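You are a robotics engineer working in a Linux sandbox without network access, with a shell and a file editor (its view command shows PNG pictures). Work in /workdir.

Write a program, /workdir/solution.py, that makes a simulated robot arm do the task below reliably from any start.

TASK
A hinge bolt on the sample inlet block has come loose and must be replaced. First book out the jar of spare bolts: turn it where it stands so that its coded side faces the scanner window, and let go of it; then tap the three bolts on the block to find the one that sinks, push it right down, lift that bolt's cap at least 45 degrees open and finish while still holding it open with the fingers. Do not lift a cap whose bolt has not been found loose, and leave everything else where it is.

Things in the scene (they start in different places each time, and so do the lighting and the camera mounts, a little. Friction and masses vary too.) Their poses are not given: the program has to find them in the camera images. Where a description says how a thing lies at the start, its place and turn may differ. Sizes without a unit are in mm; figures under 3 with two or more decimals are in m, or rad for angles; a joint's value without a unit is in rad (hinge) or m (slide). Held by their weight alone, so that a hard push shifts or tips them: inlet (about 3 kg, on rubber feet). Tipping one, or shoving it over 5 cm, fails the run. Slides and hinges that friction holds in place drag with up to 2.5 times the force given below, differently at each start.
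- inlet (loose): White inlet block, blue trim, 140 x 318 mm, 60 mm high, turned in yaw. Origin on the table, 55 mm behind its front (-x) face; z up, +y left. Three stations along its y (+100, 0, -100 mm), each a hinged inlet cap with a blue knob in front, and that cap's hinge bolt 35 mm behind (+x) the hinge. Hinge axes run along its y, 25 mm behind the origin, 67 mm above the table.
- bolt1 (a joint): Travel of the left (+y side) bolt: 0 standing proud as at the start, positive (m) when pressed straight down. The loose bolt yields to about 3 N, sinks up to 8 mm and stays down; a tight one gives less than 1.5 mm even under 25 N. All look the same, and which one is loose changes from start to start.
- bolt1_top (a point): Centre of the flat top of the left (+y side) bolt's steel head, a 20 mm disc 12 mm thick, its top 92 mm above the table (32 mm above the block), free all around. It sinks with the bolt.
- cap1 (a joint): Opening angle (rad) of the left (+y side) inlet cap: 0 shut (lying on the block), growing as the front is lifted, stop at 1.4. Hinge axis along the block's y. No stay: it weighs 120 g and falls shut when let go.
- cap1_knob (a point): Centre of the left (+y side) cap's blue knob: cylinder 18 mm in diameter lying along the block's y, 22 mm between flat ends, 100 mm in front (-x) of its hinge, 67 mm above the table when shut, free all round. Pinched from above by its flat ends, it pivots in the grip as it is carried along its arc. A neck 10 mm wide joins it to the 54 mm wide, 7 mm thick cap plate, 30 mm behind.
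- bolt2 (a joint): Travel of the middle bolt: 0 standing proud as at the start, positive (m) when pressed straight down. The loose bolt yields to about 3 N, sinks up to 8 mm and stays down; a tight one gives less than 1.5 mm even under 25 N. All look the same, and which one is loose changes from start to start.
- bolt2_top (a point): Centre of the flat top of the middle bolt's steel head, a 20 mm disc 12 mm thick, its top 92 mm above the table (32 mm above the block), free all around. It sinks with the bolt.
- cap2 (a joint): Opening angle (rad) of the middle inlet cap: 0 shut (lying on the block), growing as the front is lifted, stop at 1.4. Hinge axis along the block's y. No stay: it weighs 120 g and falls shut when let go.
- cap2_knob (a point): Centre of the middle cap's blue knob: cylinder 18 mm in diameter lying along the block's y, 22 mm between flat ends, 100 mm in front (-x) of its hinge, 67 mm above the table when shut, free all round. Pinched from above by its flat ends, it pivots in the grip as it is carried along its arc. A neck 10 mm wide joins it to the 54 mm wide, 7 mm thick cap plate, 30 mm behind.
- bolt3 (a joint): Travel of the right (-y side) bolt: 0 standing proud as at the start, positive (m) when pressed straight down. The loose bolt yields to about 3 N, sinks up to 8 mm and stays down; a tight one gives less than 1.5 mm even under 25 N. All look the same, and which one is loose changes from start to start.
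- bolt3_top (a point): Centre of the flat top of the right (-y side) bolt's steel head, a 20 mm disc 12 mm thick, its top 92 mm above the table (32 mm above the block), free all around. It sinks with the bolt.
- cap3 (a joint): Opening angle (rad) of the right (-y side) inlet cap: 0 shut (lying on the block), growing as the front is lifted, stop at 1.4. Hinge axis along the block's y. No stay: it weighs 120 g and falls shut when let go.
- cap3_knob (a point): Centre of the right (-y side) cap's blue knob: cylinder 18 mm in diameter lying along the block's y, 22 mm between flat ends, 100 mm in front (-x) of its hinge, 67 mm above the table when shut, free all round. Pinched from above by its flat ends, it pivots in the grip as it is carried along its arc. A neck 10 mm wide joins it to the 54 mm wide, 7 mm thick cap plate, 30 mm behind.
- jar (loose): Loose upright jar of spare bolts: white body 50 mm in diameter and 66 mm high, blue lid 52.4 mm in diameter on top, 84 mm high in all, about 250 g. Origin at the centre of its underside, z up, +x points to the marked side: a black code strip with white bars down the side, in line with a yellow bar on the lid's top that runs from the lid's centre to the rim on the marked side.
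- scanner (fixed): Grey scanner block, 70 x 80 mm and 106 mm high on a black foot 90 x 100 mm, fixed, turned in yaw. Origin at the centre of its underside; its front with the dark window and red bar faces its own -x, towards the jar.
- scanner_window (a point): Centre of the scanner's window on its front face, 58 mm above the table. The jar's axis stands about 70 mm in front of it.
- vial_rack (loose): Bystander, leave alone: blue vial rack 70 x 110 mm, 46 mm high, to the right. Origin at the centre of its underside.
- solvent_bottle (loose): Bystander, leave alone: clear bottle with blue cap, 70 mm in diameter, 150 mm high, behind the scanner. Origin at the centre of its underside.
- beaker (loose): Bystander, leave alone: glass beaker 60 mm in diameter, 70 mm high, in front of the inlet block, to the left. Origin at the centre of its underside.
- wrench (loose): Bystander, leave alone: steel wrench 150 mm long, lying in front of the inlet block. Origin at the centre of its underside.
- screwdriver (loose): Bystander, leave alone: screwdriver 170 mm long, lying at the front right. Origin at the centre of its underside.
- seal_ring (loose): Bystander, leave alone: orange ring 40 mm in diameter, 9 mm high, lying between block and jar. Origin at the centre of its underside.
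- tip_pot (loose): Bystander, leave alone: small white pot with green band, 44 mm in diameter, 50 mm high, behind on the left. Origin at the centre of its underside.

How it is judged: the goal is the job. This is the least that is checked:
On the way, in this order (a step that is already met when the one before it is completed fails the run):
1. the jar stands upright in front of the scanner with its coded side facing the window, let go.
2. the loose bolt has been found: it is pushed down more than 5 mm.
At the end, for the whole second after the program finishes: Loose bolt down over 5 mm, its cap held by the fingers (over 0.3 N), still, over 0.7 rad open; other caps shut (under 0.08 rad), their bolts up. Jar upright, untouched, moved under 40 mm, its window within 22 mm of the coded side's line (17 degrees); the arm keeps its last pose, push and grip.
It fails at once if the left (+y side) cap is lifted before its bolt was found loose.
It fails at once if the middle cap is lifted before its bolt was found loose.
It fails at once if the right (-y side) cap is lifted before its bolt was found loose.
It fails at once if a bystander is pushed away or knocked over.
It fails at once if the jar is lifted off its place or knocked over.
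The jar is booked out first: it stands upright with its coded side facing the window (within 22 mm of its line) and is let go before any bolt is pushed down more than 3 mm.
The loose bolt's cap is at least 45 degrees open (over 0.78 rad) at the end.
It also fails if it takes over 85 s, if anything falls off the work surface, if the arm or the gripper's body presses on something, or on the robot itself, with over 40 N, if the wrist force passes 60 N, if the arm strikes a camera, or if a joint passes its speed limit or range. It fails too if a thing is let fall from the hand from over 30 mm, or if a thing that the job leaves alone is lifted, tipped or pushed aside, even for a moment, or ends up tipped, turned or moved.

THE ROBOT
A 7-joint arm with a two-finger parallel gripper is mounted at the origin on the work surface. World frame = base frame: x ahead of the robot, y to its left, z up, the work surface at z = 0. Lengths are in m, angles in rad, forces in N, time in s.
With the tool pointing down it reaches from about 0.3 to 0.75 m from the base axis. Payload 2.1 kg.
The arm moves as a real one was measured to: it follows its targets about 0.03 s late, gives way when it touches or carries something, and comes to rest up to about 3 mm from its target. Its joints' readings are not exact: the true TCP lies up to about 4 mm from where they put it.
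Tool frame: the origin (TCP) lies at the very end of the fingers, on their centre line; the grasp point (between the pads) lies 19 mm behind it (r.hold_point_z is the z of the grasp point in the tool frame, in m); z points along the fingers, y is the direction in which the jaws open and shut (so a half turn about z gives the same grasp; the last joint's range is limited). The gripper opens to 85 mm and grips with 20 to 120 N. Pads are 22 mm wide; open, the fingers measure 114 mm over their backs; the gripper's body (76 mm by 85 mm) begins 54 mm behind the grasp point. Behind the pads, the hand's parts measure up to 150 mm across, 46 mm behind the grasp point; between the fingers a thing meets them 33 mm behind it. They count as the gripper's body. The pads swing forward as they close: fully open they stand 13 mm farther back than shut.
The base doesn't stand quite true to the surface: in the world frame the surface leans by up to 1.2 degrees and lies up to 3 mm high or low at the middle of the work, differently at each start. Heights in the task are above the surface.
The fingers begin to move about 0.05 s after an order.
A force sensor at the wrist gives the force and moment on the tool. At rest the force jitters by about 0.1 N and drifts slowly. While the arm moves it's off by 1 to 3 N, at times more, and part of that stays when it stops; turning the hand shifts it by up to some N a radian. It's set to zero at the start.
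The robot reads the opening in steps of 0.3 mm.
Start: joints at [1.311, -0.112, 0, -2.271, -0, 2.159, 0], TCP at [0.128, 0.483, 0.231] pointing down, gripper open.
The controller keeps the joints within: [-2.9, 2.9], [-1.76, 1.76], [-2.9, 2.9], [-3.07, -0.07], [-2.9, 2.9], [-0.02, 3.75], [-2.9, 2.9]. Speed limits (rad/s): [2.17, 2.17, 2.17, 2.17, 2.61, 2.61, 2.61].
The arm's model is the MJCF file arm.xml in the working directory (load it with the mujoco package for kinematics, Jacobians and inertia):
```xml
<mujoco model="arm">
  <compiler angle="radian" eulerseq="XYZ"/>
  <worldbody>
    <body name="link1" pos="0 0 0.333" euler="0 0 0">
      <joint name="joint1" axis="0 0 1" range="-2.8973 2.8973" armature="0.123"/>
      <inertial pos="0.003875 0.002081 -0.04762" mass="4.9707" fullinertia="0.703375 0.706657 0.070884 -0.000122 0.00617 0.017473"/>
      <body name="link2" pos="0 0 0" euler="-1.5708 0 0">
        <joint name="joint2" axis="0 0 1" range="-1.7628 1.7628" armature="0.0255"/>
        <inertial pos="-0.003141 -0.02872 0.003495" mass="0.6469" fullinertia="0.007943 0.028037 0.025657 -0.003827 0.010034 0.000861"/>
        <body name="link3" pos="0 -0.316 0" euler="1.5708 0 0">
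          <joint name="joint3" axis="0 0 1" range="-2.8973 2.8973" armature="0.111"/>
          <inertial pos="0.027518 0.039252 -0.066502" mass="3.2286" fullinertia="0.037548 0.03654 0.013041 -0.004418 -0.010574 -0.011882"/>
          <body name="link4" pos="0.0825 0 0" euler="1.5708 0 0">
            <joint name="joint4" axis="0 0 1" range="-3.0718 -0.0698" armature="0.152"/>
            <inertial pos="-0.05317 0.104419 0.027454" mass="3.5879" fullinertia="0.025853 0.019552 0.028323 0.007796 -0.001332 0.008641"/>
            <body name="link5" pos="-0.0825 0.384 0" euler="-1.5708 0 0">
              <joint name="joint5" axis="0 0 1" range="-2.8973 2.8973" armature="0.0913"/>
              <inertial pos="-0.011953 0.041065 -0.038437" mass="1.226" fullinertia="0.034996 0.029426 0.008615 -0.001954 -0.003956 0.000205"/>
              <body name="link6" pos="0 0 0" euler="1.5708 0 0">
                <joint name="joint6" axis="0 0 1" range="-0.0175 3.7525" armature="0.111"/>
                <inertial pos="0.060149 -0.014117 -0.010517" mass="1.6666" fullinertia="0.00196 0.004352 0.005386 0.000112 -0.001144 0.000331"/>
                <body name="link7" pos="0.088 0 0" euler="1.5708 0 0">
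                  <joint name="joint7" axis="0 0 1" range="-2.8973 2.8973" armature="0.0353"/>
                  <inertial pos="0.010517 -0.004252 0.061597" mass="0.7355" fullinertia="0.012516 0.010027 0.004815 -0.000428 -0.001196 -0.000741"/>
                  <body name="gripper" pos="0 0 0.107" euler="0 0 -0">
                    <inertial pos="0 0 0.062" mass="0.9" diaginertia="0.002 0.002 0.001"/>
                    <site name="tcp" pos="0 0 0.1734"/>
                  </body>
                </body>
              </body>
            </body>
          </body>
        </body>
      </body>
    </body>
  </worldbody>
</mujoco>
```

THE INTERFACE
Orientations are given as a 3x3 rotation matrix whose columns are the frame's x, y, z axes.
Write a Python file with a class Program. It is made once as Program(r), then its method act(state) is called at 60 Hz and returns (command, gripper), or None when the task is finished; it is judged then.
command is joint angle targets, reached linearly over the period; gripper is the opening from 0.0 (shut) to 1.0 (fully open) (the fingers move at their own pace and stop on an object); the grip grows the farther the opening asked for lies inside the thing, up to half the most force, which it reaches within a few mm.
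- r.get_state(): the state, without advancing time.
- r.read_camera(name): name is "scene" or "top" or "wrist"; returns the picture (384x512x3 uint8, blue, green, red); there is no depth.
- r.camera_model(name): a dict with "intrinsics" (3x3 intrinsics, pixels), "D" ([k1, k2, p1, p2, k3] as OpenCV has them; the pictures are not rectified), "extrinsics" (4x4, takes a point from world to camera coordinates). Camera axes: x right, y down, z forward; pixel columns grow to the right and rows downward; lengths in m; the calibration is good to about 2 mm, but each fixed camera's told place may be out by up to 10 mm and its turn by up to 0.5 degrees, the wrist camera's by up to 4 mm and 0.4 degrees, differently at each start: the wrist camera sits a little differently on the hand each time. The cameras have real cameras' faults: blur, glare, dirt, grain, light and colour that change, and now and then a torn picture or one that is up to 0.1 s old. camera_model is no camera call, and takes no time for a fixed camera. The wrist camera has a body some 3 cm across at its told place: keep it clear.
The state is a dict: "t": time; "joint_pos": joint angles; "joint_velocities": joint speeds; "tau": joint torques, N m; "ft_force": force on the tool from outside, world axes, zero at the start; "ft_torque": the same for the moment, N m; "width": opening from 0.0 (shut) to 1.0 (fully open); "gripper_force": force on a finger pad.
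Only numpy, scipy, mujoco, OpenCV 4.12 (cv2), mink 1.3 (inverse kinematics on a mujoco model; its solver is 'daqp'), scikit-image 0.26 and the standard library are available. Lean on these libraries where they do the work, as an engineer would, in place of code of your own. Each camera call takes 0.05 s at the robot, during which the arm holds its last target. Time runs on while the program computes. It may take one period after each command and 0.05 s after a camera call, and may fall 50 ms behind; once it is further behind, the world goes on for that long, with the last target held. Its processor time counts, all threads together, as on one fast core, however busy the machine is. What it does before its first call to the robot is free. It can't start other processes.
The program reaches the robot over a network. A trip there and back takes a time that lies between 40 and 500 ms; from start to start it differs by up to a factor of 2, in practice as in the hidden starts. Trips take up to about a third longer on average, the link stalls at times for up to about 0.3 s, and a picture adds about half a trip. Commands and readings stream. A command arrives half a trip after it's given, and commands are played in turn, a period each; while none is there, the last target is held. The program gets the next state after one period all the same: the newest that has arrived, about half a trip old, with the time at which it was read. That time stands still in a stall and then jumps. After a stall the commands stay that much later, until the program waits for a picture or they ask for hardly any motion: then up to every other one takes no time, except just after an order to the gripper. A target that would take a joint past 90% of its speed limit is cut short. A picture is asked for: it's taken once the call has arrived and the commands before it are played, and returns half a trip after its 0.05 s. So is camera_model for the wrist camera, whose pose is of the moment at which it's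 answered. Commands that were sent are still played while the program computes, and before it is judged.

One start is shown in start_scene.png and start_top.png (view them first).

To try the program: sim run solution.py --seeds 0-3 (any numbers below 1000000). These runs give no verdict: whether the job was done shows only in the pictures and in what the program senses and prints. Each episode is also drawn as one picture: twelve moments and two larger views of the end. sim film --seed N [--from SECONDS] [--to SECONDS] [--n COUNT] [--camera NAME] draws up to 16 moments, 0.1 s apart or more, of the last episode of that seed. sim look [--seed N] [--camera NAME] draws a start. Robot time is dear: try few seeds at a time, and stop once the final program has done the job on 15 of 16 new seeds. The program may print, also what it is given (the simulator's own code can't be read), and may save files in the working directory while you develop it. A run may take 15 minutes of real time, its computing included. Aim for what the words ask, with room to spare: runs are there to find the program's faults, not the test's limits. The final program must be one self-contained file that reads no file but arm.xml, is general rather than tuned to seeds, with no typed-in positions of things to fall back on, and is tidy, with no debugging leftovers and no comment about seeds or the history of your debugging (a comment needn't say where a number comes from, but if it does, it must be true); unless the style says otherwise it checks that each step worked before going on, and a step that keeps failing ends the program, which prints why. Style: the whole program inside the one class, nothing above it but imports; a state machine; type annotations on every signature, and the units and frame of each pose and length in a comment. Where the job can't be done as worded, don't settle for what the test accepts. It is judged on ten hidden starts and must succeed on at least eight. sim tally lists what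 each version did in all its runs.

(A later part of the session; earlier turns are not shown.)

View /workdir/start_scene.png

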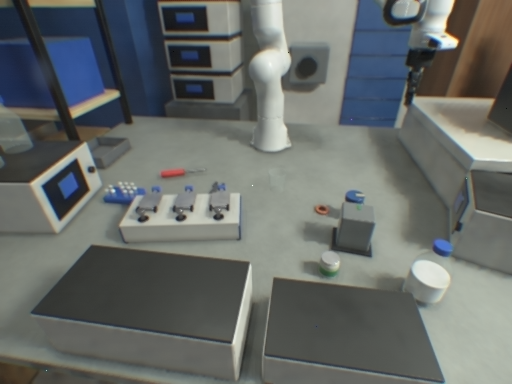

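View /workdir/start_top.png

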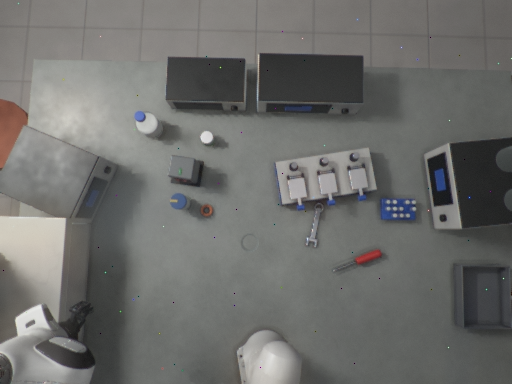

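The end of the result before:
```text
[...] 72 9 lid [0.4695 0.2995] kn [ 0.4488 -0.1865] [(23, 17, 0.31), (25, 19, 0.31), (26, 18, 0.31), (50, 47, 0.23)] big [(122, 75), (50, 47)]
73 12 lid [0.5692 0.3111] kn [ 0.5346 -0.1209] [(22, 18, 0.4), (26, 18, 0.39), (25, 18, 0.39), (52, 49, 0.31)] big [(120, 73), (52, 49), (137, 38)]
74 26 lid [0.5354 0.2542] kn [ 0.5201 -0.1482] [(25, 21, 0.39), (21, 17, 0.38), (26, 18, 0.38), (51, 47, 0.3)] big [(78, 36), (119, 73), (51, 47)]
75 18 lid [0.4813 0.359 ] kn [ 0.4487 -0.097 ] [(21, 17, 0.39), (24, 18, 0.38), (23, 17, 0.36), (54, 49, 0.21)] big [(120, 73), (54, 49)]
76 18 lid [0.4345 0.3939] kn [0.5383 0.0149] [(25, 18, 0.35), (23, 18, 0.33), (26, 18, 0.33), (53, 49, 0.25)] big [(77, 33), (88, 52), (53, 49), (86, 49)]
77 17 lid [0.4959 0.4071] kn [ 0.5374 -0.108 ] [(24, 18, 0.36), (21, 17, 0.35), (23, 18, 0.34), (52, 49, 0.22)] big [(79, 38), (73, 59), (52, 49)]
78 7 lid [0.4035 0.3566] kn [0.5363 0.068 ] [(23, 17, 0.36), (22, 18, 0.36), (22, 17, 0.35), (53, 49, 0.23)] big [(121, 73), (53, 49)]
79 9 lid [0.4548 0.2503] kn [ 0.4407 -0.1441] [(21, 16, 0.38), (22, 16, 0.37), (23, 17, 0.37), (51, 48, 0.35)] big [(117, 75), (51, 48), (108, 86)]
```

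```bash
cd /workdir; sim run solution.py --seeds 100-103
```

```text
seed 100: ran (52.69 s)
  peaks (forces smoothed over 0.04 s; joint_speed as a share of its limit): {'wrist_N': 23.46, 'joint_speed': 0.77}
  printed:
    jar booked out, its code 1.5 deg off the window
    bolt 3 is loose and 7.5 mm down
    holding cap 3 open at 61 deg
seed 101: ran (50.76 s)
  peaks (forces smoothed over 0.04 s; joint_speed as a share of its limit): {'wrist_N': 19.71, 'joint_speed': 0.77}
  printed:
    jar booked out, its code 1.4 deg off the window
    bolt 3 is loose and 7.5 mm down
    holding cap 3 open at 62 deg
seed 102: ran (51.82 s)
  peaks (forces smoothed over 0.04 s; joint_speed as a share of its limit): {'wrist_N': 23.88, 'joint_speed': 0.79}
  printed:
    jar booked out, its code 2.3 deg off the window
    bolt 1 is loose and 7.6 mm down
    holding cap 1 open at 61 deg
seed 103: ran (56.14 s)
  peaks (forces smoothed over 0.04 s; joint_speed as a share of its limit): {'wrist_N': 25.48, 'joint_speed': 0.77}
  printed:
    jar booked out, its code 2.0 deg off the window
    bolt 1 is loose and 7.5 mm down
    holding cap 1 open at 61 deg
seed 100 drawn, picture: /workdir/pics/film_12_100.png
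seed 101 drawn, picture: /workdir/pics/film_12_101.png
seed 102 drawn, picture: /workdir/pics/film_12_102.png
seed 103 drawn, picture: /workdir/pics/film_12_103.png
4 run
```

View /workdir/pics/film_12_100.png

```bash
cd /workdir; sim film --seed 103 --from 7 --to 16 --n 12 --camera wrist; sim film --seed 102 --from 43 --to 52 --n 12 --camera scene
```

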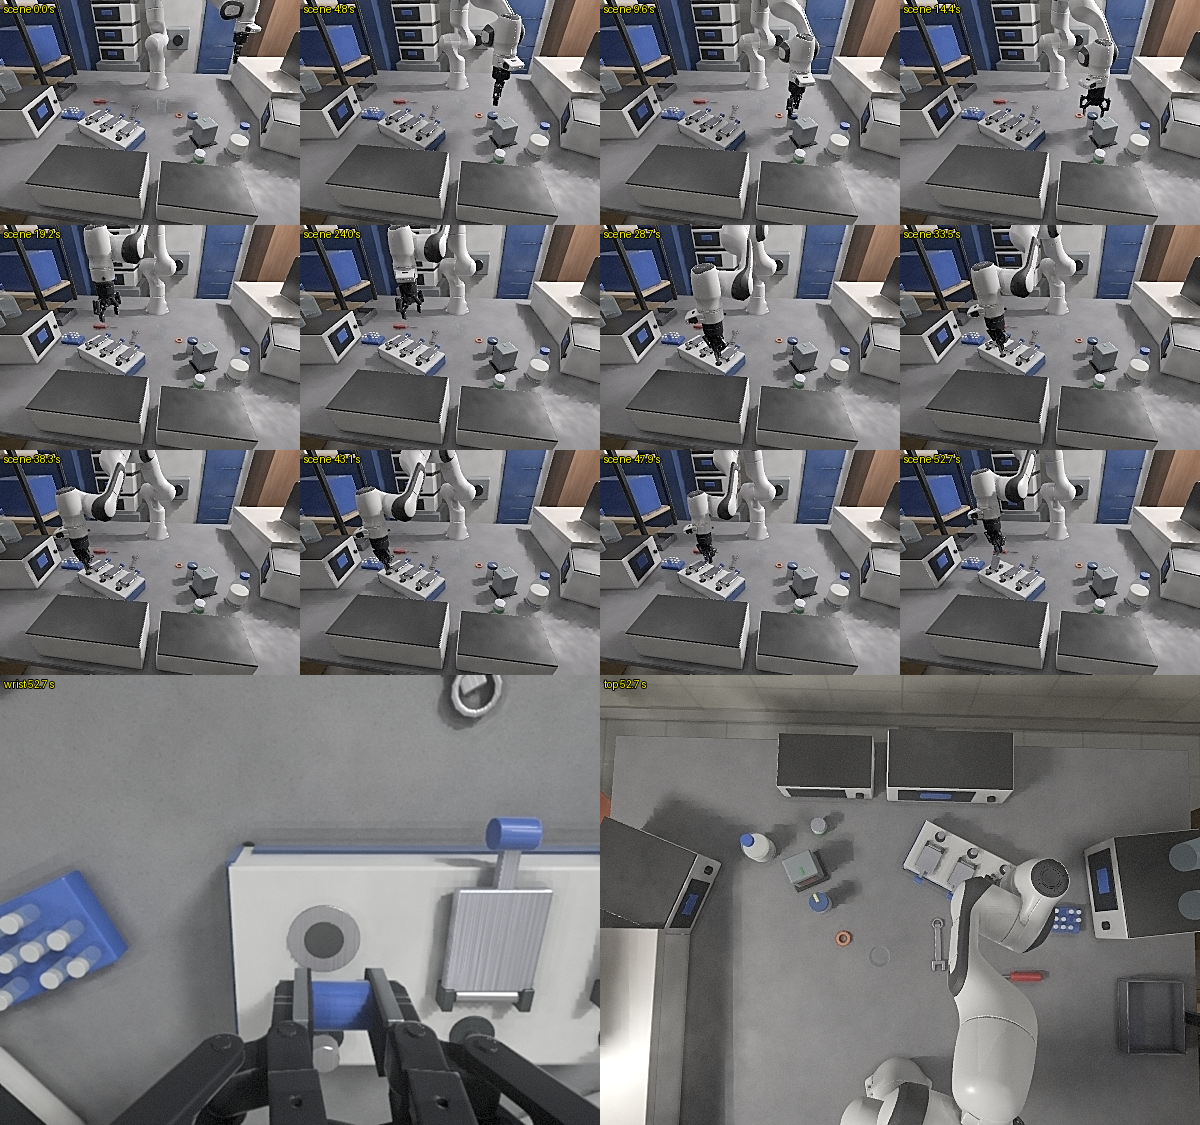

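```text
picture: /workdir/pics/part_0_103.png
picture: /workdir/pics/part_1_102.png
```

View /workdir/pics/part_0_103.png

View /workdir/pics/part_1_102.png

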